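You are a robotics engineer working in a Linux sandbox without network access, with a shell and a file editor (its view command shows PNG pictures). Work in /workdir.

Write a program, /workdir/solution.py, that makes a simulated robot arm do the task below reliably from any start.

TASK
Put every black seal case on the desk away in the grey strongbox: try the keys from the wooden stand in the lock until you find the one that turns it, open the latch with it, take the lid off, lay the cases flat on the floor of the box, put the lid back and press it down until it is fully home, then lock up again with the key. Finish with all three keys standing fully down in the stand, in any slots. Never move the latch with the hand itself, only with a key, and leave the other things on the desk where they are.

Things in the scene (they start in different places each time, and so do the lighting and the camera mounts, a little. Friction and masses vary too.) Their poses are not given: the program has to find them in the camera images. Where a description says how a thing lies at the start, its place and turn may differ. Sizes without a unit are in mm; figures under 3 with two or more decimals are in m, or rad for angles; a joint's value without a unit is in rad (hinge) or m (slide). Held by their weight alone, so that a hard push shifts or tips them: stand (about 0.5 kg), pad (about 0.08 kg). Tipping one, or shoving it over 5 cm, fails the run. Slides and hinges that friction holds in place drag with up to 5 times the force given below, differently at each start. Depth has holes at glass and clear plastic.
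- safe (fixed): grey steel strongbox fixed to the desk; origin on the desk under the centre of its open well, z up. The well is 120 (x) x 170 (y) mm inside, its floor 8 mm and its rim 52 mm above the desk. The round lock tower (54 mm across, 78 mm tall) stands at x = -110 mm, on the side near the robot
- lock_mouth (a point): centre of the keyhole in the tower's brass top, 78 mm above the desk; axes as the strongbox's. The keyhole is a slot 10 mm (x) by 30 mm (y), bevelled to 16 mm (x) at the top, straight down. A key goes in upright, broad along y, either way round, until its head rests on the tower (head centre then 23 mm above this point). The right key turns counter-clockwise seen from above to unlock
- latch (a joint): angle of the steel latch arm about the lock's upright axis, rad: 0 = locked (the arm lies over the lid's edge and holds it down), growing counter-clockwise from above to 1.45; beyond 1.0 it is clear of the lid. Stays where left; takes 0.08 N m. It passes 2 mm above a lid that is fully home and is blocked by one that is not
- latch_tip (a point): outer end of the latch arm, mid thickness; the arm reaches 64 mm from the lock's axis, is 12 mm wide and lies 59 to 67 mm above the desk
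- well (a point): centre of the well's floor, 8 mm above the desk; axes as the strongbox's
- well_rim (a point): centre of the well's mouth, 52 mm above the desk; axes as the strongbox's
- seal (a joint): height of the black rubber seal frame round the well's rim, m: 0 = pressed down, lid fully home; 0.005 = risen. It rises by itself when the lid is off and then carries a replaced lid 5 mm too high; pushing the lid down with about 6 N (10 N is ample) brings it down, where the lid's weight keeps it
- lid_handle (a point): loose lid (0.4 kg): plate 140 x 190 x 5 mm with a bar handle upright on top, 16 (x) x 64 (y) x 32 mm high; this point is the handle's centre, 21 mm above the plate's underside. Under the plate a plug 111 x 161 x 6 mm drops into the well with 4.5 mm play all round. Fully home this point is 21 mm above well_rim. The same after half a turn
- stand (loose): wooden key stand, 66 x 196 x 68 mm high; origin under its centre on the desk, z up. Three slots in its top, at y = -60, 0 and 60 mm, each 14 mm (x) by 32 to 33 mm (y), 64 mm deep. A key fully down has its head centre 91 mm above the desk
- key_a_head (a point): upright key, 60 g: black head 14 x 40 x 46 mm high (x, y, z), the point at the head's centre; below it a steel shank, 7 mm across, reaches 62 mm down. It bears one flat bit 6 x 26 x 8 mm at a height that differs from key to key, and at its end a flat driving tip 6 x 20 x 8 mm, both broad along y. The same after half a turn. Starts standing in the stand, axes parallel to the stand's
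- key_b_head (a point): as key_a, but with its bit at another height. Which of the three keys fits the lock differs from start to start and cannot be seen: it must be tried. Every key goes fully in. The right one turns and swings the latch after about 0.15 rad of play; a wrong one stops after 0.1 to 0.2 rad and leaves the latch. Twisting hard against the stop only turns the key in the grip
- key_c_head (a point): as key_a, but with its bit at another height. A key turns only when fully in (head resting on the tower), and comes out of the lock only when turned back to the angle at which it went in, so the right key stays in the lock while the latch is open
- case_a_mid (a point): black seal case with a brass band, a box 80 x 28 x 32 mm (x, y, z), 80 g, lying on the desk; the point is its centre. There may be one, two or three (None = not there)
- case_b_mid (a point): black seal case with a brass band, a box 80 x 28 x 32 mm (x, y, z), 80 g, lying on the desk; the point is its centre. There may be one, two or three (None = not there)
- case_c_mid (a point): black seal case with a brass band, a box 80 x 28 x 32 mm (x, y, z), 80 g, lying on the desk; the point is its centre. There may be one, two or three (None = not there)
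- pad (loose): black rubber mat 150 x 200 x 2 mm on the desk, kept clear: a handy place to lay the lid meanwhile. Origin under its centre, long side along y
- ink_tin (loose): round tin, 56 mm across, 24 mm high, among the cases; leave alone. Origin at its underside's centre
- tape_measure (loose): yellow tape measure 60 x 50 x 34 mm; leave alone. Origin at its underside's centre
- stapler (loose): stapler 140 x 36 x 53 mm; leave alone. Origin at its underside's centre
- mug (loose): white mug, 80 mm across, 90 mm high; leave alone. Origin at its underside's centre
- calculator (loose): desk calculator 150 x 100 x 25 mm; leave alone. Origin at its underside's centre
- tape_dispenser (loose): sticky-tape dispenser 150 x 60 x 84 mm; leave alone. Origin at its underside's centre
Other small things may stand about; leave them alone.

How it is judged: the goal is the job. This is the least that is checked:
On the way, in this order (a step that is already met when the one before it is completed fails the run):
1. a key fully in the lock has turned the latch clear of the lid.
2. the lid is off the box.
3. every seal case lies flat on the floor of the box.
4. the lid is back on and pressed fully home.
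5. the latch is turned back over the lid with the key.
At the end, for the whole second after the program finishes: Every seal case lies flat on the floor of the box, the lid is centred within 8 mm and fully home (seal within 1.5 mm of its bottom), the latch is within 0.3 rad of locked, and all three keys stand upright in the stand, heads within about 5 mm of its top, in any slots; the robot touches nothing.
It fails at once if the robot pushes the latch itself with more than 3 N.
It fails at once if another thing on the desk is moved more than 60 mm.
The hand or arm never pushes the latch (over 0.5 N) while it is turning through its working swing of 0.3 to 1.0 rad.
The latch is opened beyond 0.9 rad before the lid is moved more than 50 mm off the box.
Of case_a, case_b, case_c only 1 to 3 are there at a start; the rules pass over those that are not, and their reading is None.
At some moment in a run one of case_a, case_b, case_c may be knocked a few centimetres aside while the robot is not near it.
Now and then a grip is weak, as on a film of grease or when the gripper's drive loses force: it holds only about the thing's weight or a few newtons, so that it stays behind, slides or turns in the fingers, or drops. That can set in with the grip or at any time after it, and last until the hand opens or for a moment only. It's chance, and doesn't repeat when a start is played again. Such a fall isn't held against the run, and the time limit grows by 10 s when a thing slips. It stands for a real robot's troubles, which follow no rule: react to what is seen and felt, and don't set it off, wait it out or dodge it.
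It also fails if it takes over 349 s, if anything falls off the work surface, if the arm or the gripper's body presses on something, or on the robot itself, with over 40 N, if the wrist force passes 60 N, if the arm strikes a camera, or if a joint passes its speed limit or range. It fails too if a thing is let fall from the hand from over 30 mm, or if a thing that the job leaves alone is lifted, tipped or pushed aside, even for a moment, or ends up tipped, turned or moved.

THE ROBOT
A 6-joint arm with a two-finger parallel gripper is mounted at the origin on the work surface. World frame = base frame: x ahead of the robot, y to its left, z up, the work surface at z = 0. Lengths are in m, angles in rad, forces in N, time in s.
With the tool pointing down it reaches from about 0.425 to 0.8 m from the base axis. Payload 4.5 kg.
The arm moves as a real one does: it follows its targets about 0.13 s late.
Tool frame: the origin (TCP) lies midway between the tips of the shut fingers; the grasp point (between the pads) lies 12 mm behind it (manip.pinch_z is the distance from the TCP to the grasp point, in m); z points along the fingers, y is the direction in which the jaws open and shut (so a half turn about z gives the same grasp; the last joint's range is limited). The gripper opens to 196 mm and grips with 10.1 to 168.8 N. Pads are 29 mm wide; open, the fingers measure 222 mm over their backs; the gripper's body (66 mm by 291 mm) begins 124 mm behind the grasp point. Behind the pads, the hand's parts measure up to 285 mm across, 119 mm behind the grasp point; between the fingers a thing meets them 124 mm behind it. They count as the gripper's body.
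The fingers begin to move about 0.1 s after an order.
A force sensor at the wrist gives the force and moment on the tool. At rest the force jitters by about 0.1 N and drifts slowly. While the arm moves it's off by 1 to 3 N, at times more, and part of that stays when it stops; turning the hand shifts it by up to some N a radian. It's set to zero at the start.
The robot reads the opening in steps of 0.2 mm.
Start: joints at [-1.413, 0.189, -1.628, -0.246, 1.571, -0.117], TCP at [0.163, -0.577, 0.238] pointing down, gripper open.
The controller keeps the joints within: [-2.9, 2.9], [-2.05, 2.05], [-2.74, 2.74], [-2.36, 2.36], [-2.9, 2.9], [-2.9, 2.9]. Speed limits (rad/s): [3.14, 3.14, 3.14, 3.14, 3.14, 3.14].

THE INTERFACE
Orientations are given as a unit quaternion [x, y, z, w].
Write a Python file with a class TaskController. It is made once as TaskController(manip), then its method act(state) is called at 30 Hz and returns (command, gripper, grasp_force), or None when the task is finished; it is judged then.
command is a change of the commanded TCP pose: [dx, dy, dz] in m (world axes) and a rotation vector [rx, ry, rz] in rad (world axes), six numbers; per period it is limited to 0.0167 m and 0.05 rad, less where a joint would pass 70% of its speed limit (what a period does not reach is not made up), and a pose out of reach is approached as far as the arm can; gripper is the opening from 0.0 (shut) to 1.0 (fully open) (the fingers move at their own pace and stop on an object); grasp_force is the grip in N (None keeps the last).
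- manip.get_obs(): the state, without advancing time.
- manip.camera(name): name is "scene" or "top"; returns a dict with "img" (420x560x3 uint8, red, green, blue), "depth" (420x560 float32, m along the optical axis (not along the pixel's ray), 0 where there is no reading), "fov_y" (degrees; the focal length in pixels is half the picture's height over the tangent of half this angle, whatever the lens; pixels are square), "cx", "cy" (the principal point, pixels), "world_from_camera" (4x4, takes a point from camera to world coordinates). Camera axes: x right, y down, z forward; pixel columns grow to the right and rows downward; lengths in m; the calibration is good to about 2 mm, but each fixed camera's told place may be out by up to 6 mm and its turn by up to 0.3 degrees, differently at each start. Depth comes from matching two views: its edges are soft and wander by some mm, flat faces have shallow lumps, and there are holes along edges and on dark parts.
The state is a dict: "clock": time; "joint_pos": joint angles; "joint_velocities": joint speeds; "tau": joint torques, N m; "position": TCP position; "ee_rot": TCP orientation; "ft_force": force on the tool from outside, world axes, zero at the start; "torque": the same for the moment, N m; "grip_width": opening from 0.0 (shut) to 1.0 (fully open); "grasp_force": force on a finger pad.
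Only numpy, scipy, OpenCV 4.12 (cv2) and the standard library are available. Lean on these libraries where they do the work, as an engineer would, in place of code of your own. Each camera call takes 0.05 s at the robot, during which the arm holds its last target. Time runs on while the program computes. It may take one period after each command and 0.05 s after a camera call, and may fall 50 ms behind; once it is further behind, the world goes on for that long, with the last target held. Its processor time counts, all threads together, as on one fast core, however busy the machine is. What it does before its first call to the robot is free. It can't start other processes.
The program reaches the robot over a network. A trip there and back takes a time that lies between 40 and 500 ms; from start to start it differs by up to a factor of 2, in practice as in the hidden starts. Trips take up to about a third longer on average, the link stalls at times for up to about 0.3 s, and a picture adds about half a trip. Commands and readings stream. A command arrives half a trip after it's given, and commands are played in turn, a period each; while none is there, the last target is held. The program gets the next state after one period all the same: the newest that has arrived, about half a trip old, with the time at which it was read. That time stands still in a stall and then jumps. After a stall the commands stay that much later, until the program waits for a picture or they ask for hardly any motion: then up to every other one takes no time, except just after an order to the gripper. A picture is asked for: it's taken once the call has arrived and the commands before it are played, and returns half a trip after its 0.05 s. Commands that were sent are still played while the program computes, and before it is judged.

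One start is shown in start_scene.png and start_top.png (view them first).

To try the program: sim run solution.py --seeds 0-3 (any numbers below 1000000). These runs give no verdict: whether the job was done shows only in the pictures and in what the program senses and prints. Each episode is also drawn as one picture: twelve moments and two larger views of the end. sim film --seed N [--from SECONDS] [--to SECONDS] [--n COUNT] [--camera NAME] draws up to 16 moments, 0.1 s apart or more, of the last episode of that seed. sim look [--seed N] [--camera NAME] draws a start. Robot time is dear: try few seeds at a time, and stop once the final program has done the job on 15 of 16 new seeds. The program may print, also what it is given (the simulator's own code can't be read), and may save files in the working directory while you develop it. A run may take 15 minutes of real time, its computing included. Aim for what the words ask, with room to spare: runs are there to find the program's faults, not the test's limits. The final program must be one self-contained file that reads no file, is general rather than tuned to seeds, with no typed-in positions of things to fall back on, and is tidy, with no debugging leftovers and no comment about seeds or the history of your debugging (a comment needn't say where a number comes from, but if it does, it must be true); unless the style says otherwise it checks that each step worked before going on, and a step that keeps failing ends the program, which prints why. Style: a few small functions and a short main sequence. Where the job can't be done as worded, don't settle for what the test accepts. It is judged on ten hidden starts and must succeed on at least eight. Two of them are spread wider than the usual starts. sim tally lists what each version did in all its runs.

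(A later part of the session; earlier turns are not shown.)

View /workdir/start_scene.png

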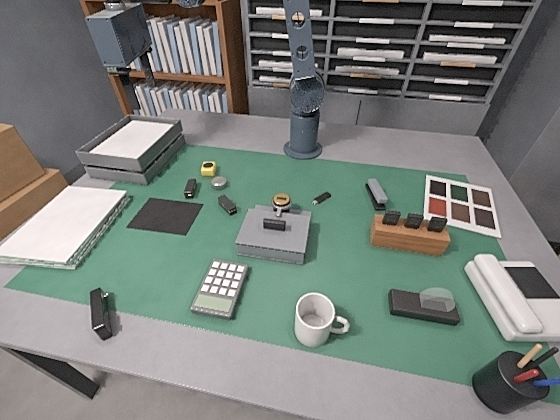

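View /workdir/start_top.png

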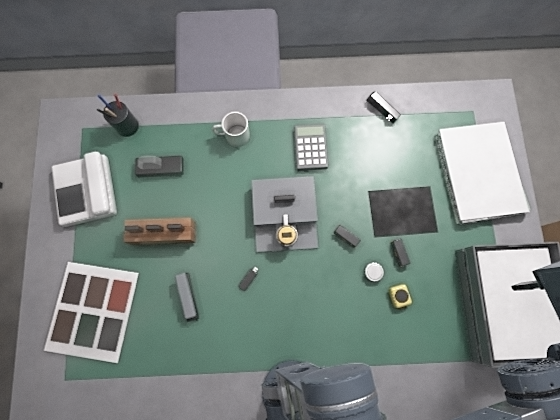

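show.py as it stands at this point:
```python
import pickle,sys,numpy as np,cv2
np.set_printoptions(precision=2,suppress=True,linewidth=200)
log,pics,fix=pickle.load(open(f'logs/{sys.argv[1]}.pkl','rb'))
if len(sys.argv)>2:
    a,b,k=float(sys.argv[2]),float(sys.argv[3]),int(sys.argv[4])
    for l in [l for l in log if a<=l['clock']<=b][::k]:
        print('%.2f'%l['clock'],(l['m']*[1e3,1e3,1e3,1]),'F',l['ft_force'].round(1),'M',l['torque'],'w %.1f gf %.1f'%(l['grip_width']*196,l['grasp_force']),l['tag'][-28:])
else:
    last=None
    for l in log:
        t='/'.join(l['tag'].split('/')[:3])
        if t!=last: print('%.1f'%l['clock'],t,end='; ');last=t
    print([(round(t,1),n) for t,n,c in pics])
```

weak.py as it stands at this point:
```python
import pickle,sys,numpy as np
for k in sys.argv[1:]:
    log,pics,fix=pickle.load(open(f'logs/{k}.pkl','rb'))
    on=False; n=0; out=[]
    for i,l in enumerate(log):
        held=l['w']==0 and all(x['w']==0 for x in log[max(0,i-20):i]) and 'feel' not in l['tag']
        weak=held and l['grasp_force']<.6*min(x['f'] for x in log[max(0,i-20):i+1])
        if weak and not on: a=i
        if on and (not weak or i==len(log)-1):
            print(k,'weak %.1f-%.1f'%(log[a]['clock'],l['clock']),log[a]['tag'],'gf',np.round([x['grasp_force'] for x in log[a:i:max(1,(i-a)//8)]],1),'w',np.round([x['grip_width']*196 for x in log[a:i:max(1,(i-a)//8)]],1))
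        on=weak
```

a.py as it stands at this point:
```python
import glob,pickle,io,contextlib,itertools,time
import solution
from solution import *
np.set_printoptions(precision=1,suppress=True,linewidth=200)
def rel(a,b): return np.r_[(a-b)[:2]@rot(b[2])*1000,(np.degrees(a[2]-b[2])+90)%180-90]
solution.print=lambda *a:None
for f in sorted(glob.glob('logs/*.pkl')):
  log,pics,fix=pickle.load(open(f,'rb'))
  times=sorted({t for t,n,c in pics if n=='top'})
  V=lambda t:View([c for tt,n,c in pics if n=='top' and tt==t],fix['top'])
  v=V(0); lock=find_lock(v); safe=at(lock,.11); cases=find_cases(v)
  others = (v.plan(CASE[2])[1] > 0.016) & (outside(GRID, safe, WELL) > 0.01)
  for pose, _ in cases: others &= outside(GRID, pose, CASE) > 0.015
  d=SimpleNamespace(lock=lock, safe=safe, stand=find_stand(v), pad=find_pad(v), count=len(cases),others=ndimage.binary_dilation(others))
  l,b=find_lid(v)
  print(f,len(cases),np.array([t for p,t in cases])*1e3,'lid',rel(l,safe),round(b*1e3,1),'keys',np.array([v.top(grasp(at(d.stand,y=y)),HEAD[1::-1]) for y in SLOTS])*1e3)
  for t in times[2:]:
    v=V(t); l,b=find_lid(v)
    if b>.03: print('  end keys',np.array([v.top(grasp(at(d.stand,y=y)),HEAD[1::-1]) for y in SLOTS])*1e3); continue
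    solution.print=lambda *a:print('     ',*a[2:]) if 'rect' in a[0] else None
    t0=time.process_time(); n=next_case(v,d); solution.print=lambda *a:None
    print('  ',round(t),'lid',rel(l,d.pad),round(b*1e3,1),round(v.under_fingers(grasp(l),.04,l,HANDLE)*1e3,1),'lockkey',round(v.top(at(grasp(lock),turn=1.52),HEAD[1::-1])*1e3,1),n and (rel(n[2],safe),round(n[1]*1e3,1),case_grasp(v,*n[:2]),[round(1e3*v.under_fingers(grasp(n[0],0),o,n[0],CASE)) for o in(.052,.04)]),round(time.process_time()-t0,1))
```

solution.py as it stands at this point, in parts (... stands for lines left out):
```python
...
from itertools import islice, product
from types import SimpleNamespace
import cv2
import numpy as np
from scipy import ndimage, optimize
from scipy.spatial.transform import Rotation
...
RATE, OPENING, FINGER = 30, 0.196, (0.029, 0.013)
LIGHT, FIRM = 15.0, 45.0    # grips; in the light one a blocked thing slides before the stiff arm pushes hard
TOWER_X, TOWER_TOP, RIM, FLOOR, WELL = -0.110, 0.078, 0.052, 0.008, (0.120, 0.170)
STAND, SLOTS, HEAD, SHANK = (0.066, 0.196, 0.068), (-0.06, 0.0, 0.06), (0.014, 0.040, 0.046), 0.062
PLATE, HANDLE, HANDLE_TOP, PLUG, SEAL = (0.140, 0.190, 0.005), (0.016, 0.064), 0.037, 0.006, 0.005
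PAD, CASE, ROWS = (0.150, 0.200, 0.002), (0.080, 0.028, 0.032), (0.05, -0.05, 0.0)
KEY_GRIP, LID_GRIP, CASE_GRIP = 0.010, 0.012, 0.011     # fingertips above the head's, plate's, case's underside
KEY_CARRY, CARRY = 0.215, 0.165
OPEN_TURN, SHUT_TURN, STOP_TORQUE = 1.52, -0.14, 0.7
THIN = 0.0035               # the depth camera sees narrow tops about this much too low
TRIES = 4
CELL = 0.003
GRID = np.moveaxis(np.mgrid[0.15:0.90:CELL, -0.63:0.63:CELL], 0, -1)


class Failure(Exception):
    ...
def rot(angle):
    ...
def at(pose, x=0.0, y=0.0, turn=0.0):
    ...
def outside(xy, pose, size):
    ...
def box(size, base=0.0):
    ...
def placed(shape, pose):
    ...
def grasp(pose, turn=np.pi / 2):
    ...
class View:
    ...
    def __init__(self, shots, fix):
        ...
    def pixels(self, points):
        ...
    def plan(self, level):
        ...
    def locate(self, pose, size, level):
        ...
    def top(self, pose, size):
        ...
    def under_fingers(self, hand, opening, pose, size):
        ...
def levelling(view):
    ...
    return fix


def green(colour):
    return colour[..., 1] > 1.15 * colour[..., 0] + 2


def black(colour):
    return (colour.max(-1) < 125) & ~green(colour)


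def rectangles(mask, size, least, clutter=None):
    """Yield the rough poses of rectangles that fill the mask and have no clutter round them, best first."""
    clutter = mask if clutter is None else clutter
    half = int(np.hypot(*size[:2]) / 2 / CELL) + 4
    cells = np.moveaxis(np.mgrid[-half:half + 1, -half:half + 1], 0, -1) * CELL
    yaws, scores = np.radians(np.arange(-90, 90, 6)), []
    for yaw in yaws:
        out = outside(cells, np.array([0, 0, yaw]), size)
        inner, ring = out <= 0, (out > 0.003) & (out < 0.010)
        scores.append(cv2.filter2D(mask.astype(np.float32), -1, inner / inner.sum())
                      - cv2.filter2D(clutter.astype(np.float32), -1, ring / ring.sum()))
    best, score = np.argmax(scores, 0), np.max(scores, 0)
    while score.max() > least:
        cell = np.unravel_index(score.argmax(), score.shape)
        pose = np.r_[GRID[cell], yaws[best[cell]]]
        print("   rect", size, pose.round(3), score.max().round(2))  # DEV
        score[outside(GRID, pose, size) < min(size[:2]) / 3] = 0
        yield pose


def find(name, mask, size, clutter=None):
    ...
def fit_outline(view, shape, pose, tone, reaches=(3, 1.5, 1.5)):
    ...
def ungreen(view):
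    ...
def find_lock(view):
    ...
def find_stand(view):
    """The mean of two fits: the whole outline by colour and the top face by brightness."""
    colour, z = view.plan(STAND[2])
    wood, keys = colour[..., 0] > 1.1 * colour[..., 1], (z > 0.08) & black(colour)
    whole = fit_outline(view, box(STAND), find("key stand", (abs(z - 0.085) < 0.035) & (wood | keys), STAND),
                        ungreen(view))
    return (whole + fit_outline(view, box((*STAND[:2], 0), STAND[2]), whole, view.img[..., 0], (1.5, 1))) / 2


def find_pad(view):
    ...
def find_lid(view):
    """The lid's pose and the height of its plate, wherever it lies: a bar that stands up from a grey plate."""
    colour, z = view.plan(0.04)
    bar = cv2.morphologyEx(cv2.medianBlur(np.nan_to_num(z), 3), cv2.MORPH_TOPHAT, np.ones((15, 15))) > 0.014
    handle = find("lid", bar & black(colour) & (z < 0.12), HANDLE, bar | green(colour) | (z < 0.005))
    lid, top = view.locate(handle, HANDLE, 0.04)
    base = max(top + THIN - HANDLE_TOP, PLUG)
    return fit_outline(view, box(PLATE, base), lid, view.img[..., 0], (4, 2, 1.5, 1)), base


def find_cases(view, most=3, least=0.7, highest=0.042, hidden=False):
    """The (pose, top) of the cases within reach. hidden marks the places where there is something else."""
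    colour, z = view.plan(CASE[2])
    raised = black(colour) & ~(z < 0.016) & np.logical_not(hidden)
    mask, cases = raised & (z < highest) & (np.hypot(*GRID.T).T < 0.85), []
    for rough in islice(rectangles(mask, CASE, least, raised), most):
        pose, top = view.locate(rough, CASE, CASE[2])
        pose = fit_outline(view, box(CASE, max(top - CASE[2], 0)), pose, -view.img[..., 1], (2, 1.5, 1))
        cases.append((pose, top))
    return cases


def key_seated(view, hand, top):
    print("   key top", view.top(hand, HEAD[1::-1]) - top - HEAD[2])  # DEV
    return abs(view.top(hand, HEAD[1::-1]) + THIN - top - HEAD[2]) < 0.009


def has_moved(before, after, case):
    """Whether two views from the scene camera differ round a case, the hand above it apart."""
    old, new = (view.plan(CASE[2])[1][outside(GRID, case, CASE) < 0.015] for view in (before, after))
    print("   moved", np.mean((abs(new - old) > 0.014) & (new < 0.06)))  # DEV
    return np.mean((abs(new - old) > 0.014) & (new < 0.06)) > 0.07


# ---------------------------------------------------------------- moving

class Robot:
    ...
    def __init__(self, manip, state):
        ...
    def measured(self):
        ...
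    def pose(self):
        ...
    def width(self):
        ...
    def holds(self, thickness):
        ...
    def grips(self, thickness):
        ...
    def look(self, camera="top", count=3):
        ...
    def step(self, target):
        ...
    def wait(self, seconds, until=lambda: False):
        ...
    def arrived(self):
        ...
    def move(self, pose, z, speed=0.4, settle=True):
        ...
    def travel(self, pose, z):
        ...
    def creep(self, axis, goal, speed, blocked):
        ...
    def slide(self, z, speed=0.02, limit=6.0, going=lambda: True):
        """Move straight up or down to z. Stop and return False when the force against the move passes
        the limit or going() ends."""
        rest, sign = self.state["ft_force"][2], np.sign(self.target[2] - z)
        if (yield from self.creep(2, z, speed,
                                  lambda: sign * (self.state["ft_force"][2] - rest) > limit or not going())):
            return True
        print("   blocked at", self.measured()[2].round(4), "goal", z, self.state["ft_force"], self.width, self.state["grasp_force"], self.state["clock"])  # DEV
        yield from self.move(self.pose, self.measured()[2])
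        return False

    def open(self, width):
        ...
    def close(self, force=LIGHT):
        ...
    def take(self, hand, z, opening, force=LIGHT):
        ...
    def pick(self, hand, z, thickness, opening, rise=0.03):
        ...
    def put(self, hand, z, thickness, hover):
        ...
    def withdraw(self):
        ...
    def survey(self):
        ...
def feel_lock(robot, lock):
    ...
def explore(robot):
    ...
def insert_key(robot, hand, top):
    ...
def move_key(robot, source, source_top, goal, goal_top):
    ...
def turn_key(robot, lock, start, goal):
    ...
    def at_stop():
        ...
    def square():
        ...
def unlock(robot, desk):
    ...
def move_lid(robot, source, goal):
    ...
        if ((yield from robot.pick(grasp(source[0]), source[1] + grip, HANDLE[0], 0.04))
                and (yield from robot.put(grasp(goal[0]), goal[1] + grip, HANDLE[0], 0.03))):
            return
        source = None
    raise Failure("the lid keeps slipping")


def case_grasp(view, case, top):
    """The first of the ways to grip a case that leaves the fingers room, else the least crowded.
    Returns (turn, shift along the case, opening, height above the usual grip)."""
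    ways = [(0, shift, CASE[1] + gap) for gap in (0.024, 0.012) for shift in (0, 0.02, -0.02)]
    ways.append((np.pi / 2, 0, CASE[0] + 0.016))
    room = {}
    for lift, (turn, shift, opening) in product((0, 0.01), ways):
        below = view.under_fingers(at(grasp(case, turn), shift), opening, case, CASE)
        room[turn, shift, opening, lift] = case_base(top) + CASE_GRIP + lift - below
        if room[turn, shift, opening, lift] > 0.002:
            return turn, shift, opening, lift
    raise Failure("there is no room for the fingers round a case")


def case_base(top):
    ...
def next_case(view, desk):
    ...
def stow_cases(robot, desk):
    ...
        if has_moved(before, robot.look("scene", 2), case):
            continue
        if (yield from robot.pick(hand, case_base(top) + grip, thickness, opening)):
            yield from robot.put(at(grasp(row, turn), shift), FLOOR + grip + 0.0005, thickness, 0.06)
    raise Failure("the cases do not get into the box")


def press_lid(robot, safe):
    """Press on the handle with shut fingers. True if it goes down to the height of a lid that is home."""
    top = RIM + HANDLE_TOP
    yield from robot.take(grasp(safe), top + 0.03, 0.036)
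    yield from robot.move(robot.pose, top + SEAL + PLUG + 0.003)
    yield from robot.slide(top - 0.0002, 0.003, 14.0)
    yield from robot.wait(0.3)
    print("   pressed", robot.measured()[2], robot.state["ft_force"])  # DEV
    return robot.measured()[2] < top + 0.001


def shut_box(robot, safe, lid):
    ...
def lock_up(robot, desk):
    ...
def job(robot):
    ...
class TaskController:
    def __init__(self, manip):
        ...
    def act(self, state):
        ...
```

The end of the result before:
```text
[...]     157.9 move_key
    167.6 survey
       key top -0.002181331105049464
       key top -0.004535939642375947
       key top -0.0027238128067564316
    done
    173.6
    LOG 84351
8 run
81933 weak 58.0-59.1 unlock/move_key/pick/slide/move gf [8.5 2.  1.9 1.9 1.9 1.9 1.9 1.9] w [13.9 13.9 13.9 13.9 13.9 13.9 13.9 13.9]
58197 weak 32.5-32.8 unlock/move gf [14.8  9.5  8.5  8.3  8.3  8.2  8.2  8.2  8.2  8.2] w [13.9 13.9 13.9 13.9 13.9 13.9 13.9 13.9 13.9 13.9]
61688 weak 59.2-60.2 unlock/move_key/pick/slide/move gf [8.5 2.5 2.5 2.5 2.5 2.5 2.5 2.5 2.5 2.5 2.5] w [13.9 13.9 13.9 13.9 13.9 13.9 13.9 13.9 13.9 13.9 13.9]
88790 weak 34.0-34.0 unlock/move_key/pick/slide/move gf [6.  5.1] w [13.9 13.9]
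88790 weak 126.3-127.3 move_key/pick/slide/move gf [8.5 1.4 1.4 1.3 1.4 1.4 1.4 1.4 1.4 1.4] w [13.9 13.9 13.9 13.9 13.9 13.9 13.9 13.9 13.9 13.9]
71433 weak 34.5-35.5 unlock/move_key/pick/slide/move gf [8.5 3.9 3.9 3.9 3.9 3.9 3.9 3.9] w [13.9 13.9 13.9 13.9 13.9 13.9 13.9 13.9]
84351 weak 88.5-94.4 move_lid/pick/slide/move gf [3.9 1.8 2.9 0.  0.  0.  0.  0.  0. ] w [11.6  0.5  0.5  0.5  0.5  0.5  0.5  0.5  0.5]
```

```bash
cd /workdir; grep -A12 "^seed 15" out.txt | grep "rect (0.08"; sed -n '/^seed 15: /,/LOG/p' out.txt | tail -8; python3 show.py 84351 139.5 143 3 | cut -c1-110; cat > tops.py <<'E'
import pickle,sys,numpy as np,cv2
from solution import View
rows=[]
for a in sys.argv[1:]:
    k,t=a.split(':'); log,pics,fix=pickle.load(open(f'logs/{k}.pkl','rb'))
    t=min({tt for tt,n,c in pics if n=='top'},key=lambda x:abs(x-float(t)))
    v=View([c for tt,n,c in pics if n=='top' and tt==t],fix['top'])
    zi=cv2.applyColorMap(np.clip((np.nan_to_num(v.z)+.01)/.13*255,0,255).astype(np.uint8),cv2.COLORMAP_TURBO)
    im=(255*(v.img[...,::-1]/255)**.8).astype(np.uint8)
    o=np.vstack([cv2.resize(x[140:330,230:470],None,fx=2.5,fy=2.5,interpolation=cv2.INTER_CUBIC) for x in(im,zi)]); cv2.putText(o,a,(0,20),0,.7,(0,255,255)); rows.append(o)
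while len(rows)%3: rows.append(rows[0]*0)
cv2.imwrite('v.png',np.vstack([np.hstack(rows[i:i+3]) for i in range(0,len(rows),3)]))
E
python3 tops.py 58197:0 58197:100 85065:71 70366:72 81933:141 81933:161
```

View /workdir/v.png

```text
       rect (0.08, 0.028, 0.032) [ 0.381 -0.219 -1.571] 0.84
       turn 1.52 False 0.24 -0.8286884263494358 0.01374792875318066 45.126099586486816
       turn 1.52 False 0.25 -0.8062938204436703 0.01374792875318066 45.107157826423645
       turn 1.52 True 1.51 -0.0861594378155233 0.01374792875318066 45.01543164253235
    84.7 move_lid
    96.1 stow_cases
    stopped: a case has gone out of sight
    99.9
    LOG 58197
139.50 [562.77  45.27  99.42  -1.78] F [ 0.1 -0.2 -4. ] M [ 0.02  0.02 -0.  ] w 15.9 gf 15.0 box/move_lid/put/
139.60 [562.8   45.27  99.24  -1.78] F [ 0.2 -0.2 -3.6] M [ 0.03  0.02 -0.  ] w 15.9 gf 15.0 box/move_lid/put/
139.70 [562.73  45.25  97.8   -1.78] F [ 0.3 -0.3 -3.9] M [ 0.02  0.02 -0.01] w 15.9 gf 15.0 box/move_lid/put/
139.80 [562.59  45.27  95.78  -1.78] F [ 0.4 -0.1 -4.2] M [0.03 0.02 0.  ] w 15.9 gf 15.0 box/move_lid/put/sli
139.90 [562.55  45.28  93.73  -1.78] F [ 0.2 -0.2 -4.1] M [0.02 0.01 0.  ] w 15.9 gf 15.0 box/move_lid/put/sli
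140.00 [562.6   45.28  91.76  -1.78] F [ 0.2 -0.3 -3.9] M [ 0.02  0.02 -0.  ] w 15.9 gf 15.0 box/move_lid/put/
140.10 [562.59  45.24  89.76  -1.78] F [ 0.2 -0.3 -4.3] M [0.02 0.02 0.  ] w 15.9 gf 15.0 box/move_lid/put/sli
140.20 [562.61  45.3   87.8   -1.78] F [ 0.3 -0.4 -4.2] M [ 0.03  0.03 -0.01] w 15.9 gf 15.0 box/move_lid/put/
140.30 [562.62  45.28  85.8   -1.78] F [-0.  -0.2 -4.4] M [ 0.01  0.02 -0.01] w 15.9 gf 15.0 box/move_lid/put/
140.40 [562.58  45.25  83.75  -1.78] F [-0.1 -0.3 -4.3] M [ 0.02  0.02 -0.  ] w 15.9 gf 15.0 box/move_lid/put/
140.50 [562.61  45.29  81.79  -1.78] F [ 0.1 -0.2 -4.3] M [ 0.02  0.02 -0.01] w 15.9 gf 15.0 box/move_lid/put/
140.60 [562.61  45.28  79.81  -1.78] F [-0.1 -0.4 -4.3] M [0.02 0.02 0.  ] w 15.9 gf 15.0 box/move_lid/put/sli
140.70 [562.59  45.29  77.79  -1.78] F [-0.  -0.3 -4.4] M [0.02 0.03 0.  ] w 15.9 gf 15.0 box/move_lid/put/sli
140.80 [562.61  45.25  75.8   -1.78] F [ 0.4  0.2 -3.3] M [ 0.06 -0.05 -0.01] w 15.9 gf 15.0 box/move_lid/put/
140.90 [562.95  45.23  74.34  -1.78] F [-5.5 -0.5  5.4] M [-0.02  1.89 -0.02] w 15.9 gf 15.0 _box/move_lid/put
141.00 [562.97  45.25  72.66  -1.78] F [-4.  -0.3  4.2] M [-0.03  1.48 -0.  ] w 15.9 gf 15.0 _box/move_lid/put
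141.10 [562.78  45.3   72.67  -1.78] F [ 1.8 -0.2 -1.9] M [-0.03 -0.24 -0.  ] w 15.9 gf 15.0 move_lid/put/slid
141.20 [561.86  45.33  73.42  -1.78] F [ 0.5 -0.3 -3.5] M [-0.03 -0.07  0.04] w 15.9 gf 15.0 move_lid/put/slid
141.30 [561.97  45.28  74.34  -1.78] F [-0.5 -0.2 -3.2] M [-0.06  0.23 -0.02] w 15.9 gf 15.0 move_lid/put/slid
141.40 [562.07  45.32  74.75  -1.78] F [-0.4 -0.3 -3.2] M [-0.06  0.28 -0.04] w 15.9 gf 15.0 move_lid/put/slid
141.50 [562.28  45.25  75.09  -1.78] F [-0.4 -0.3 -3.3] M [-0.05  0.27 -0.03] w 15.9 gf 15.0 t_box/move_lid/pu
141.60 [562.42  45.3   75.34  -1.78] F [-0.5 -0.2 -3.4] M [-0.06  0.27 -0.03] w 15.9 gf 15.0 t_box/move_lid/pu
141.69 [562.73  45.27  75.68  -1.78] F [ 0.2 -0.3 -0.2] M [ 0.    0.02 -0.  ] w 18.7 gf 0.0 t_box/move_lid/put
141.80 [563.04  45.26  76.08  -1.78] F [ 0.2 -0.2 -0.3] M [ 0.01  0.02 -0.01] w 21.6 gf 0.0 box/press_lid/take
141.90 [563.07  45.26  76.1   -1.78] F [ 0.1 -0.2 -0.4] M [0.02 0.02 0.  ] w 21.8 gf 0.0 box/press_lid/take/op
142.00 [563.05  45.25  76.09  -1.78] F [ 0.2 -0.2 -0.4] M [ 0.01  0.02 -0.01] w 26.6 gf 0.0 box/press_lid/take
142.10 [563.07  45.28  76.09  -1.78] F [ 0.1 -0.1 -0.4] M [ 0.01  0.02 -0.  ] w 34.8 gf 0.0 box/press_lid/take
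142.20 [563.01  45.27  76.05  -1.78] F [ 0.2 -0.3 -0.4] M [ 0.    0.02 -0.01] w 35.9 gf 0.0 shut_box/press_lid
142.30 [563.05  45.28  76.24  -1.78] F [ 0.3 -0.2 -1. ] M [0.01 0.01 0.  ] w 36.1 gf 0.0 shut_box/press_lid/ta
142.39 [562.61  45.25  78.66  -1.78] F [-0.4 -0.2 -1.9] M [ 0.    0.04 -0.  ] w 36.1 gf 0.0 shut_box/press_lid
142.50 [562.61  45.28  87.87  -1.78] F [-0.1 -0.1 -1.3] M [ 0.01  0.02 -0.01] w 36.1 gf 0.0 shut_box/press_lid
142.60 [562.97  45.27  99.93  -1.78] F [ 0.  -0.1 -0.3] M [ 0.02  0.03 -0.01] w 36.1 gf 0.0 shut_box/press_lid
142.70 [563.31  45.23 111.36  -1.78] F [-0.  -0.7  0.9] M [ 0.01  0.03 -0.01] w 36.1 gf 0.0 box/press_lid/take
142.80 [563.42  45.2  117.92  -1.78] F [ 0.1 -0.6  1.1] M [ 0.02  0.01 -0.01] w 36.1 gf 0.0 box/press_lid/take
142.90 [562.85  45.28 119.05  -1.78] F [-0.1 -0.3 -0.4] M [ 0.01  0.03 -0.  ] w 36.1 gf 0.0 ox/press_lid/take/
143.00 [562.5   45.31 118.91  -1.78] F [-0.  -0.3 -0.6] M [ 0.01  0.03 -0.  ] w 36.1 gf 0.0 ox/press_lid/take/
```

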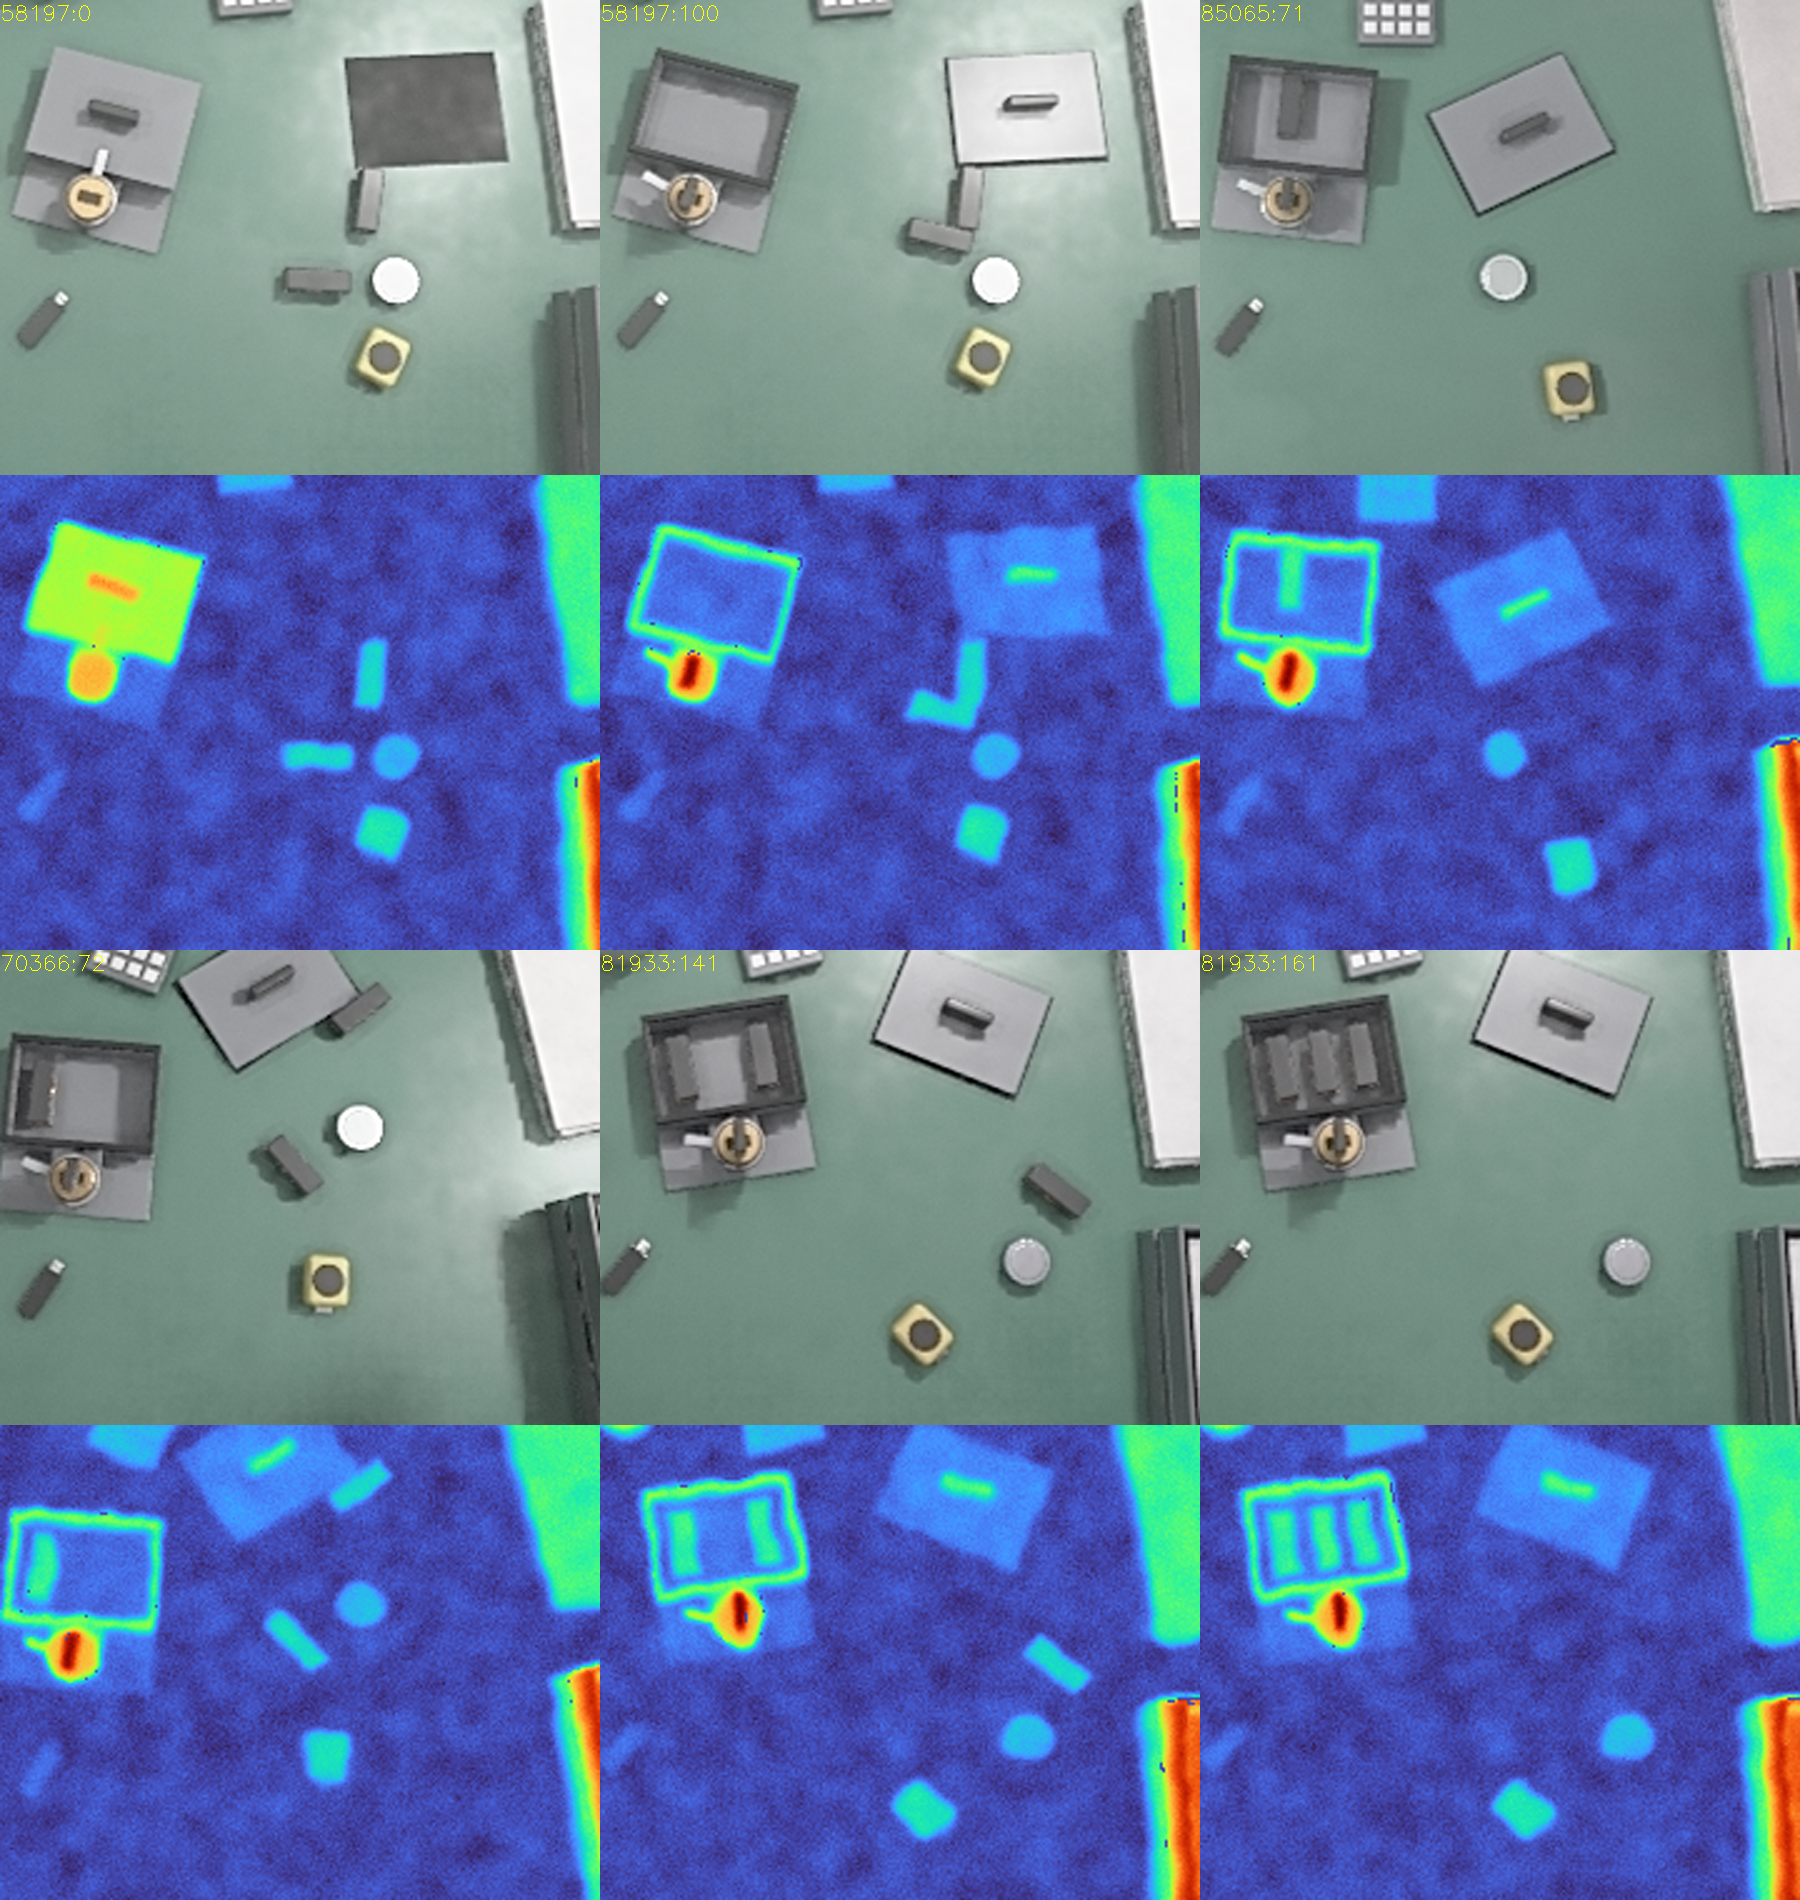

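```bash
cd /workdir; python3 - <<'E'
s=open('solution.py').read()
def rep(a,b):
    global s
    assert s.count(a)==1,a
    s=s.replace(a,b)
def block(a,b,new):
    global s
    i=s.index(a); j=s.index(b,i); s=s[:i]+new+s[j:]
block("def black(colour):","def rectangles",'''def black(colour):
    """Dark and not green, with allowance for glare."""
    light = colour.max(-1)
    return (light < np.maximum(125, 0.8 * cv2.medianBlur(light.astype(np.uint8), 101))) & ~green(colour)


''')
block("    colour, z = view.plan(STAND[2])","    return (whole",'''    colour, z = view.plan(STAND[2])
    rough = find("key stand", (abs(z - 0.085) < 0.035) & ~green(colour), STAND, ~(z < 0.035))
    whole = fit_outline(view, box(STAND), rough, ungreen(view))
''')
rep("bar & black(colour) & (z < 0.12), HANDLE","bar & (z < 0.12), HANDLE")
block("def find_cases(","def key_seated",'''def find_cases(view, most=3, least=0.7, highest=0.042, hidden=False):
    """The (pose, top) of the cases within reach, by their shape, as glare can turn them light grey.
    hidden marks the places where there is something else."""
    _, z = view.plan(CASE[2])
    raised = ~(z < 0.016) & np.logical_not(hidden)
    mask, cases = raised & (z < highest) & (np.linalg.norm(GRID, axis=-1) < 0.85), []
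    for rough in islice(rectangles(mask, CASE, least, raised), most):
        pose, top = view.locate(rough, CASE, CASE[2])
        if case_base(top) == 0:
            pose = fit_outline(view, box(CASE), pose, -view.img[..., 1], (2, 1.5, 1))
        else:       # in the well it does not stand out by brightness
            pose = fit_outline(view, box((*CASE[:2], 0), top), pose, np.nan_to_num(view.z, nan=top), (1.5, 1.5))
        cases.append((pose, top))
    return cases


def case_base(top):
    return top - CASE[2] if top > CASE[2] + 0.003 else 0.0


''')
rep("HEAD[2]) < 0.009","HEAD[2]) < 0.011")
rep("THIN = 0.0035 ","THIN = 0.004  ")
rep('''        yield from self.move(self.pose, self.measured()[2])
        return False''','''        yield from self.move(self.pose, self.measured()[2] if going() else self.target[2])
        return False''')
block("def case_grasp(","def press_lid",'''def case_grip(view, case, top):
    """The first of the ways to grip a case that leaves the fingers room, or None."""
    ways = [(0, shift, CASE[1], gap) for gap in (0.024, 0.012) for shift in (0, 0.02, -0.02)]
    ways.append((np.pi / 2, 0, CASE[0], 0.016))
    for height, (turn, shift, thickness, gap) in product((CASE_GRIP, CASE_GRIP + 0.01), ways):
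        hand, z = at(grasp(case, turn), shift), case_base(top) + height
        if view.under_fingers(hand, thickness + gap, case, CASE) < z - 0.002:
            return SimpleNamespace(hand=hand, z=z, height=height, turn=turn, shift=shift,
                                   thickness=thickness, opening=thickness + gap)
    return None


def free_row(safe, others):
    """A place in the well with room for a case and the fingers beside it, or None."""
    taken = GRID[np.any([outside(GRID, pose, CASE) < 0 for pose in others + [at(safe, TOWER_X)]], axis=0)]
    for y in (*ROWS, *np.arange(-0.052, 0.053, 0.002)):
        if outside(taken, at(safe, y=y), (CASE[0] + 0.008, CASE[1] + 0.032)).min() > 0:
            return at(safe, y=y)
    return None


def next_case(view, desk):
    """The case to move next, its grip and its place in the well; None when all lie flat in the well."""
    _, z = view.plan(CASE[2])
    wall = (abs(outside(GRID, desk.safe, WELL) - 0.004) < 0.012) & ~(z > RIM + 0.012)
    lid = (outside(GRID, desk.pad, HANDLE) < 0.008) | ((outside(GRID, desk.pad, PLATE) < 0.01) & (z < 0.024))
    cases = find_cases(view, desk.count, 0.35, 0.1, desk.others | wall | lid)
    if len(cases) < desk.count:
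        raise Failure("a case has gone out of sight")
    print("   cases", [(np.round(np.r_[(p - desk.safe)[:2] @ rot(desk.safe[2]), np.sin(p[2] - desk.safe[2]), t] * 1e3).astype(int)) for p, t in cases])  # DEV
    stowed = [outside(pose[:2], desk.safe, WELL) < 0 and top < FLOOR + CASE[2] + 0.007 for pose, top in cases]
    if all(stowed):
        return None
    # A stowed case is moved only to make room, the one furthest out of its row first.
    astray = [min(outside(placed(box(CASE), pose)[:, :2], at(desk.safe, y=y), (1, CASE[1])).max() for y in ROWS)
              for pose, _ in cases]
    for k in sorted(range(desk.count), key=lambda k: -astray[k] if stowed[k] else -np.inf):
        grip = case_grip(view, *cases[k])
        row = free_row(desk.safe, [pose for j, (pose, _) in enumerate(cases) if j != k])
        if grip and row is not None:
            return cases[k][0], grip, row
    raise Failure("there is no room for the fingers round a case or in the box")


def stow_cases(robot, desk):
    for _ in range(desk.count + TRIES + 1):
        yield from robot.withdraw()
        before = robot.look("scene", 2)
        todo = next_case(robot.look(), desk)
        if todo is None:
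            return
        case, grip, row = todo
        print("   grip", grip.turn, grip.shift, grip.opening, grip.z)  # DEV
        robot.opening = grip.opening
        yield from robot.travel(grip.hand, CARRY)
        if has_moved(before, robot.look("scene", 2), case):
            continue
        if (yield from robot.pick(grip.hand, grip.z, grip.thickness, grip.opening)):
            yield from robot.put(at(grasp(row, grip.turn), grip.shift), FLOOR + grip.height + 0.0005,
                                 grip.thickness, 0.06)
    raise Failure("the cases do not get into the box")


''')
open('solution.py','w').write(s)
E
cat > a.py <<'E'
import glob,pickle,io,contextlib,itertools,time,sys
import solution
from solution import *
np.set_printoptions(precision=1,suppress=True,linewidth=200)
def rel(a,b): return np.r_[(a-b)[:2]@rot(b[2])*1000,(np.degrees(a[2]-b[2])+90)%180-90]
sc=[]; cs=[]
solution.print=lambda *a:sc.append(float(a[-1])) if 'rect' in a[0] else cs.append(a[1]) if 'cases' in a[0] else None
def scores(f):
    sc.clear(); r=f(); return r,list(sc)
o_find=solution.find
def f2(name,mask,size,clutter=None):
    r=list(itertools.islice(rectangles(mask,size,0.0,clutter),1)); 
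    m=outside(GRID,r[0],size)<.01
    list(itertools.islice(rectangles(mask&~m,size,0.0,clutter),1)); return r[0]
solution.find=f2
for f in sorted(glob.glob('old/*.pkl')+glob.glob('logs/*.pkl')+glob.glob('data/cap*.pkl'))[int(sys.argv[1])::4]:
  D=pickle.load(open(f,'rb'))
  if 'data' in f: pics=[(0,'top',c) for c in D['top']]; fix={'top':levelling(View(D['top'],np.eye(4)))}
  else: log,pics,fix=D
  times=sorted({t for t,n,c in pics if n=='top'})
  V=lambda t:View([c for tt,n,c in pics if n=='top' and tt==t],fix['top'])
  v=V(0); lock=find_lock(v); safe=at(lock,.11); cases=find_cases(v)
  others = (v.plan(CASE[2])[1] > 0.016) & (outside(GRID, safe, WELL) > 0.01)
  for pose, _ in cases: others &= outside(GRID, pose, CASE) > 0.015
  st,s1=scores(lambda:find_stand(v)); pad,s2=scores(lambda:find_pad(v))
  d=SimpleNamespace(lock=lock, safe=safe, stand=st, pad=pad, count=len(cases),others=ndimage.binary_dilation(others))
  print(f,'stand',s1,'pad',s2,'lid',scores(lambda:find_lid(v))[1],'cases',scores(lambda:find_cases(v,len(cases)+1,.1))[1],'tray',np.nanpercentile(v.plan(.1)[1][(GRID[...,0]>.28)&(GRID[...,0]<.34)&(GRID[...,1]<-.5)],99).round(3))
  for t in times[1:]:
    v=V(t); (l,b),s=scores(lambda:find_lid(v))
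    if b>.03: continue
    n,s3=scores(lambda:next_case(v,d))
    print('    ',round(t),'lid',s,rel(l,d.pad),s3,*cs[-1],n and (rel(n[2],safe)[1].round(),round(n[1].turn,1),n[1].shift,round(n[1].opening,3),round(n[1].z,3)))
E
for i in 0 1 2 3; do python3 a.py $i > o$i.txt 2>&1 & done; wait; cat o?.txt | sed 's/np.float64//'
```

```text
data/cap0.pkl stand [0.8700000047683716, 0.5299999713897705] pad [0.8899999856948853, 0.5600000023841858] lid [0.9599999785423279, 0.7099999785423279] cases [0.9399999976158142, 0.9300000071525574, 0.9200000166893005, 0.6399999856948853] tray 0.106
data/cap57740.pkl stand [0.7799999713897705, 0.5099999904632568] pad [0.9100000262260437, 0.5699999928474426] lid [0.9300000071525574, 0.7599999904632568] cases [0.8799999952316284, 0.5699999928474426] tray 0.107
data/cap75237.pkl stand [0.7900000214576721, 0.5] pad [0.8999999761581421, 0.5299999713897705] lid [0.9399999976158142, 0.6399999856948853] cases [0.9300000071525574, 0.6000000238418579] tray 0.107
logs/58197.pkl stand [0.8100000023841858, 0.5299999713897705] pad [0.949999988079071, 0.5299999713897705] lid [0.949999988079071, 0.6399999856948853] cases [0.9599999785423279, 0.9300000071525574, 0.6200000047683716] tray 0.107
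     100 lid [0.8999999761581421, 0.7400000095367432] [ 1.4  1.4 -0.1] [0.8299999833106995, 0.8299999833106995] [  -6 -333  100   30] [ -64 -307  999   31] ((50.0), 0, 0.02, 0.052, 0.011)
logs/81933.pkl stand [0.8100000023841858, 0.5] pad [0.949999988079071, 0.5600000023841858] lid [0.9700000286102295, 0.7599999904632568] cases [0.9399999976158142, 0.9399999976158142, 0.9300000071525574, 0.6100000143051147] tray 0.107
     103 lid [0.9200000166893005, 0.8199999928474426] [1.3 0.9 0.1] [0.949999988079071, 0.9399999976158142, 0.9200000166893005] [-223 -382  670   29] [-263 -201 -996   32] [-197 -236 -861   31] ((50.0), 0, 0, 0.052, 0.011)
     122 lid [0.9599999785423279, 0.8600000143051147] [1.9 0.7 0.1] [0.9399999976158142, 0.9300000071525574, 0.699999988079071] [-223 -382  663   30] [-197 -236 -864   31] [ -1  50 -31  40] ((-50.0), 0, 0, 0.052, 0.011)
     141 lid [0.9599999785423279, 0.8299999833106995] [1.6 0.8 0.1] [0.9300000071525574, 0.8799999952316284, 0.7799999713897705] [-224 -382  668   30] [ -3 -50  58  38] [ -1  50 -70  40] ((0.0), 0, 0, 0.052, 0.011)
     161 lid [0.949999988079071, 0.8199999928474426] [1.2 1.  0.1] [0.949999988079071, 0.9100000262260437, 0.75] [ -4 -49  -7  38] [-3 -2 -6 41] [ -1  50 -69  40] None
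old/47574.pkl stand [0.7400000095367432, 0.5] pad [0.9300000071525574, 0.5400000214576721] lid [0.9800000190734863, 0.7099999785423279] cases [0.949999988079071, 0.9300000071525574, 0.5799999833106995] tray 0.111
     84 lid [0.9200000166893005, 0.7200000286102295] [1.5 1.2 0.1] [0.9700000286102295, 0.9100000262260437] [ -40 -382 1000   30] [ -11 -501 -784   30] ((50.0), 0, -0.02, 0.052, 0.011)
     103 lid [0.9300000071525574, 0.7099999785423279] [1.3 1.2 0.1] [0.9300000071525574, 0.8399999737739563] [ -11 -501 -784   31] [ 0 48  2 38] ((-50.0), 0, 0, 0.052, 0.011)
old/62207.pkl stand [0.8299999833106995, 0.5400000214576721] pad [0.9100000262260437, 0.5099999904632568] lid [0.9100000262260437, 0.6800000071525574] cases [0.9300000071525574, 0.5400000214576721] tray 0.108
old/87898.pkl stand [0.8600000143051147, 0.5199999809265137] pad [0.8799999952316284, 0.5299999713897705] lid [1.0, 0.6800000071525574] cases [0.9399999976158142, 0.8999999761581421, 0.5600000023841858] tray 0.107
data/cap1.pkl stand [0.7900000214576721, 0.5] pad [0.8999999761581421, 0.20000000298023224] lid [0.8700000047683716, 0.6600000262260437] cases [0.9200000166893005, 0.5899999737739563] tray 0.106
data/cap60731.pkl stand [0.8100000023841858, 0.5299999713897705] pad [0.8799999952316284, 0.25] lid [0.9399999976158142, 0.6399999856948853] cases [0.9700000286102295, 0.9200000166893005, 0.9100000262260437, 0.5899999737739563] tray 0.107
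data/cap82731.pkl stand [0.8700000047683716, 0.5299999713897705] pad [0.9100000262260437, 0.46000000834465027] lid [0.8799999952316284, 0.7400000095367432] cases [0.9200000166893005, 0.9200000166893005, 0.8600000143051147, 0.5600000023841858] tray 0.106
logs/61688.pkl stand [0.8600000143051147, 0.49000000953674316] pad [0.9200000166893005, 0.49000000953674316] lid [0.949999988079071, 0.7599999904632568] cases [0.9100000262260437, 0.5799999833106995] tray 0.105
     109 lid [0.8899999856948853, 0.7400000095367432] [-0.4  0.4 -0.1] [0.8700000047683716] [-167 -280 -794   31] ((50.0), 0, 0, 0.052, 0.011)
     128 lid [0.9100000262260437, 0.75] [ 0.   0.1 -0.2] [0.7599999904632568] [-5 48 56 40] None
logs/84351.pkl stand [0.7900000214576721, 0.5299999713897705] pad [0.9300000071525574, 0.5400000214576721] lid [0.9399999976158142, 0.699999988079071] cases [0.9800000190734863, 0.5699999928474426] tray 0.106
     111 lid [0.949999988079071, 0.75] [1.5 0.9 0.2] [0.8999999761581421] [ -47 -278 -515   31] ((50.0), 0, 0, 0.052, 0.011)
     129 lid [0.9300000071525574, 0.7099999785423279] [1.8 0.8 0.2] [0.8399999737739563] [ -2  49 -68  38] None
old/50778.pkl stand [0.8700000047683716, 0.5199999809265137] pad [0.8899999856948853, 0.5400000214576721] lid [0.9700000286102295, 0.7099999785423279] cases [0.9200000166893005, 0.9100000262260437, 0.8700000047683716, 0.6200000047683716] tray 0.107
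old/68284.pkl stand [0.8100000023841858, 0.49000000953674316] pad [0.9100000262260437, 0.2199999988079071] lid [0.8799999952316284, 0.6700000166893005] cases [0.8999999761581421, 0.5799999833106995] tray 0.107
     59 lid [1.0, 0.7400000095367432] [-0.9  1.2 -0.2] [0.949999988079071] [ -66 -281 -182   32] ((50.0), 0, 0, 0.052, 0.011)
     77 lid [0.9900000095367432, 0.7400000095367432] [-1.   1.4 -0.2] [0.8199999928474426] [  1  47 -33  39] None
data/cap47574.pkl stand [0.7799999713897705, 0.5199999809265137] pad [0.9300000071525574, 0.5799999833106995] lid [0.9100000262260437, 0.6600000262260437] cases [0.949999988079071, 0.8999999761581421, 0.5799999833106995] tray 0.111
data/cap61144.pkl stand [0.8600000143051147, 0.5299999713897705] pad [0.9200000166893005, 0.14000000059604645] lid [0.9599999785423279, 0.75] cases [0.8999999761581421, 0.6000000238418579] tray 0.107
data/cap87585.pkl stand [0.8500000238418579, 0.5400000214576721] pad [0.8899999856948853, 0.5799999833106995] lid [0.9399999976158142, 0.6800000071525574] cases [0.9700000286102295, 0.9200000166893005, 0.8799999952316284, 0.5699999928474426] tray 0.106
logs/70366.pkl stand [0.8399999737739563, 0.5299999713897705] pad [0.9100000262260437, 0.5] lid [0.9100000262260437, 0.8299999833106995] cases [0.9399999976158142, 0.9300000071525574, 0.9200000166893005, 0.6100000143051147] tray 0.106
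     52 lid [0.9200000166893005, 0.800000011920929] [-0.9 -0.5 -0.1] [0.9300000071525574, 0.9200000166893005, 0.8700000047683716] [ -63 -268  712   31] [-202 -421 -967   30] [ 146 -342 -768   30] ((50.0), 0, 0, 0.052, 0.011)
     72 lid [0.949999988079071, 0.7900000214576721] [-0.8 -0.5 -0.1] [0.9599999785423279, 0.8899999856948853, 0.8299999833106995] [ -63 -268  712   31] [ 146 -342 -767   30] [  0  49 -35  39] ((-50.0), 0, 0, 0.052, 0.011)
     92 lid [0.8999999761581421, 0.800000011920929] [-0.6 -0.7 -0.1] [0.9399999976158142, 0.8799999952316284, 0.8199999928474426] [ -63 -268  712   31] [ -2 -54  20  38] [  1  48 -28  39] ((0.0), 0, 0, 0.052, 0.011)
     113 lid [0.9300000071525574, 0.7699999809265137] [-0.8 -0.6 -0.1] [0.9399999976158142, 0.8700000047683716, 0.7799999713897705] [-1 -1 54 37] [ -3 -53 101  38] [ -3  48 -51  39] None
logs/85065.pkl stand [0.8399999737739563, 0.5199999809265137] pad [0.8799999952316284, 0.5099999904632568] lid [0.949999988079071, 0.6499999761581421] cases [0.9300000071525574, 0.5600000023841858] tray 0.108
     51 lid [0.9100000262260437, 0.75] [ 0.1  0.8 -0.1] [0.9399999976158142] [-153 -386 -507   33] ((50.0), 0, 0, 0.052, 0.011)
     71 lid [0.9399999976158142, 0.7300000190734863] [ 0.1  0.8 -0.1] [0.9300000071525574] [19 11 38 39] None
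old/51834.pkl stand [0.7300000190734863, 0.49000000953674316] pad [0.8899999856948853, 0.5] lid [0.9599999785423279, 0.6000000238418579] cases [0.8999999761581421, 0.8899999856948853, 0.5600000023841858] tray 0.108
     61 lid [0.9300000071525574, 0.7400000095367432] [-1.6  1.1 -0.1] [0.9399999976158142, 0.9100000262260437] [ -48 -318  795   31] [  -6 -437 -522   32] ((50.0), 0, 0, 0.052, 0.011)
     81 lid [0.949999988079071, 0.7799999713897705] [-1.8  1.3 -0.1] [0.8899999856948853, 0.8899999856948853] [-4 46 43 39] [  -5 -437 -524   31] ((-50.0), 0, 0, 0.052, 0.011)
     99 lid [0.9700000286102295, 0.800000011920929] [-2.1  1.6 -0.2] [0.8999999761581421, 0.8899999856948853] [-6 46 49 40] [  2 -52 -77  37] None
old/75237.pkl stand [0.8100000023841858, 0.49000000953674316] pad [0.8899999856948853, 0.5099999904632568] lid [0.9300000071525574, 0.6200000047683716] cases [0.8899999856948853, 0.6200000047683716] tray 0.107
     90 lid [0.9900000095367432, 0.699999988079071] [ 0.5  1.3 -0. ] [0.9200000166893005] [-224 -262  991   29] ((50.0), 0, -0.02, 0.052, 0.011)
     109 lid [1.0, 0.7799999713897705] [ 0.3  1.4 -0. ] [0.9599999785423279] [-1 49 -1 38] None
data/cap51834.pkl stand [0.7599999904632568, 0.5099999904632568] pad [0.8899999856948853, 0.5299999713897705] lid [0.9599999785423279, 0.6100000143051147] cases [0.9399999976158142, 0.8899999856948853, 0.5699999928474426] tray 0.107
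data/cap62207.pkl stand [0.8100000023841858, 0.5299999713897705] pad [0.9100000262260437, 0.47999998927116394] lid [0.9200000166893005, 0.6200000047683716] cases [0.9399999976158142, 0.550000011920929] tray 0.108
data/cap87898.pkl stand [0.8199999928474426, 0.5299999713897705] pad [0.8799999952316284, 0.5699999928474426] lid [0.9700000286102295, 0.6700000166893005] cases [0.9399999976158142, 0.9300000071525574, 0.5699999928474426] tray 0.106
logs/71433.pkl stand [0.800000011920929, 0.550000011920929] pad [0.8899999856948853, 0.5] lid [0.8899999856948853, 0.6499999761581421] cases [0.9399999976158142, 0.9100000262260437, 0.6200000047683716] tray 0.107
     79 lid [0.8899999856948853, 0.7699999809265137] [-1.   1.6 -0.1] [0.9399999976158142, 0.8999999761581421] [ -66 -481  176   30] [-177 -427 -631   30] ((50.0), 0, 0, 0.052, 0.011)
     99 lid [0.9100000262260437, 0.7799999713897705] [-0.9  1.3 -0.1] [0.9700000286102295, 0.9100000262260437] [  1  49 -42  37] [ -66 -481  174   30] ((-50.0), 0, 0, 0.052, 0.011)
     121 lid [0.9399999976158142, 0.75] [-0.9  1.4 -0.1] [0.949999988079071, 0.8999999761581421] [  1  48 -60  36] [  3 -51  20  37] None
logs/88790.pkl stand [0.7799999713897705, 0.5299999713897705] pad [0.8799999952316284, 0.20000000298023224] lid [0.9200000166893005, 0.6600000262260437] cases [0.9200000166893005, 0.5699999928474426] tray 0.106
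     79 lid [0.9399999976158142, 0.6700000166893005] [ 0.6  1.1 -0.1] [0.9700000286102295] [-136 -227  897   30] ((50.0), 0, 0, 0.052, 0.011)
     98 lid [0.949999988079071, 0.6899999976158142] [ 0.6  1.2 -0. ] [0.8199999928474426] [-1 50 29 41] None
old/60731.pkl stand [0.8500000238418579, 0.5299999713897705] pad [0.8799999952316284, 0.25] lid [0.9399999976158142, 0.6800000071525574] cases [0.9399999976158142, 0.9399999976158142, 0.8999999761581421, 0.5699999928474426] tray 0.108
     62 lid [0.9399999976158142, 0.7200000286102295] [-1.4  2.4 -0.1] [0.949999988079071, 0.9100000262260437, 0.8999999761581421] [-160 -515 -707   31] [  30 -430  243   31] [-148 -329  983   29] ((50.0), 0, 0, 0.052, 0.011)
     81 lid [0.9300000071525574, 0.75] [-1.5  2.5 -0.1] [0.9300000071525574, 0.9300000071525574, 0.8199999928474426] [  30 -430  236   30] [-148 -329  983   29] [ 1 49 61 38] ((-50.0), 0, 0, 0.052, 0.011)
     103 lid [0.949999988079071, 0.7400000095367432] [-1.5  2.5 -0.2] [0.8999999761581421, 0.8999999761581421, 0.7900000214576721] [-148 -329  982   30] [ -4 -48 -25  40] [ 0 48  3 38] ((0.0), 0, 0, 0.052, 0.011)
     122 lid [0.8600000143051147, 0.7099999785423279] [-1.6  2.7 -0.2] [0.9100000262260437, 0.8799999952316284, 0.8299999833106995] [ -5 -48 -18  39] [-1  0 38 39] [  1  48 -22  38] None
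old/82731.pkl stand [0.8500000238418579, 0.5299999713897705] pad [0.9100000262260437, 0.5] lid [0.9700000286102295, 0.7400000095367432] cases [0.949999988079071, 0.949999988079071, 0.9300000071525574, 0.5600000023841858] tray 0.106
     92 lid [0.8399999737739563, 0.6800000071525574] [-0.8 -0.6 -0.2] [0.9700000286102295, 0.9399999976158142, 0.9300000071525574] [-207 -405  307   32] [ -15 -222  719   31] [-151 -220  909   29] ((50.0), 0, -0.02, 0.052, 0.011)
     113 lid [0.8700000047683716, 0.6800000071525574] [-1.  -0.4 -0.2] [0.9399999976158142, 0.9200000166893005, 0.8199999928474426] [ -15 -222  719   31] [-151 -220  909   28] [ -6  49 -61  39] ((-50.0), 0, 0.02, 0.052, 0.011)
     134 lid [0.8600000143051147, 0.699999988079071] [-0.8 -0.7 -0.2] [0.9200000166893005, 0.8899999856948853, 0.8600000143051147] [ -15 -222  721   31] [  0 -50   0  39] [ -6  50 -31  38] ((0.0), 0, 0.02, 0.052, 0.011)
     155 lid [0.8799999952316284, 0.699999988079071] [-0.6 -0.9 -0.2] [0.8999999761581421, 0.8600000143051147, 0.8399999737739563] [-2 -1 77 41] [ -1 -50 -12  39] [ -3  51 -64  39] None
```

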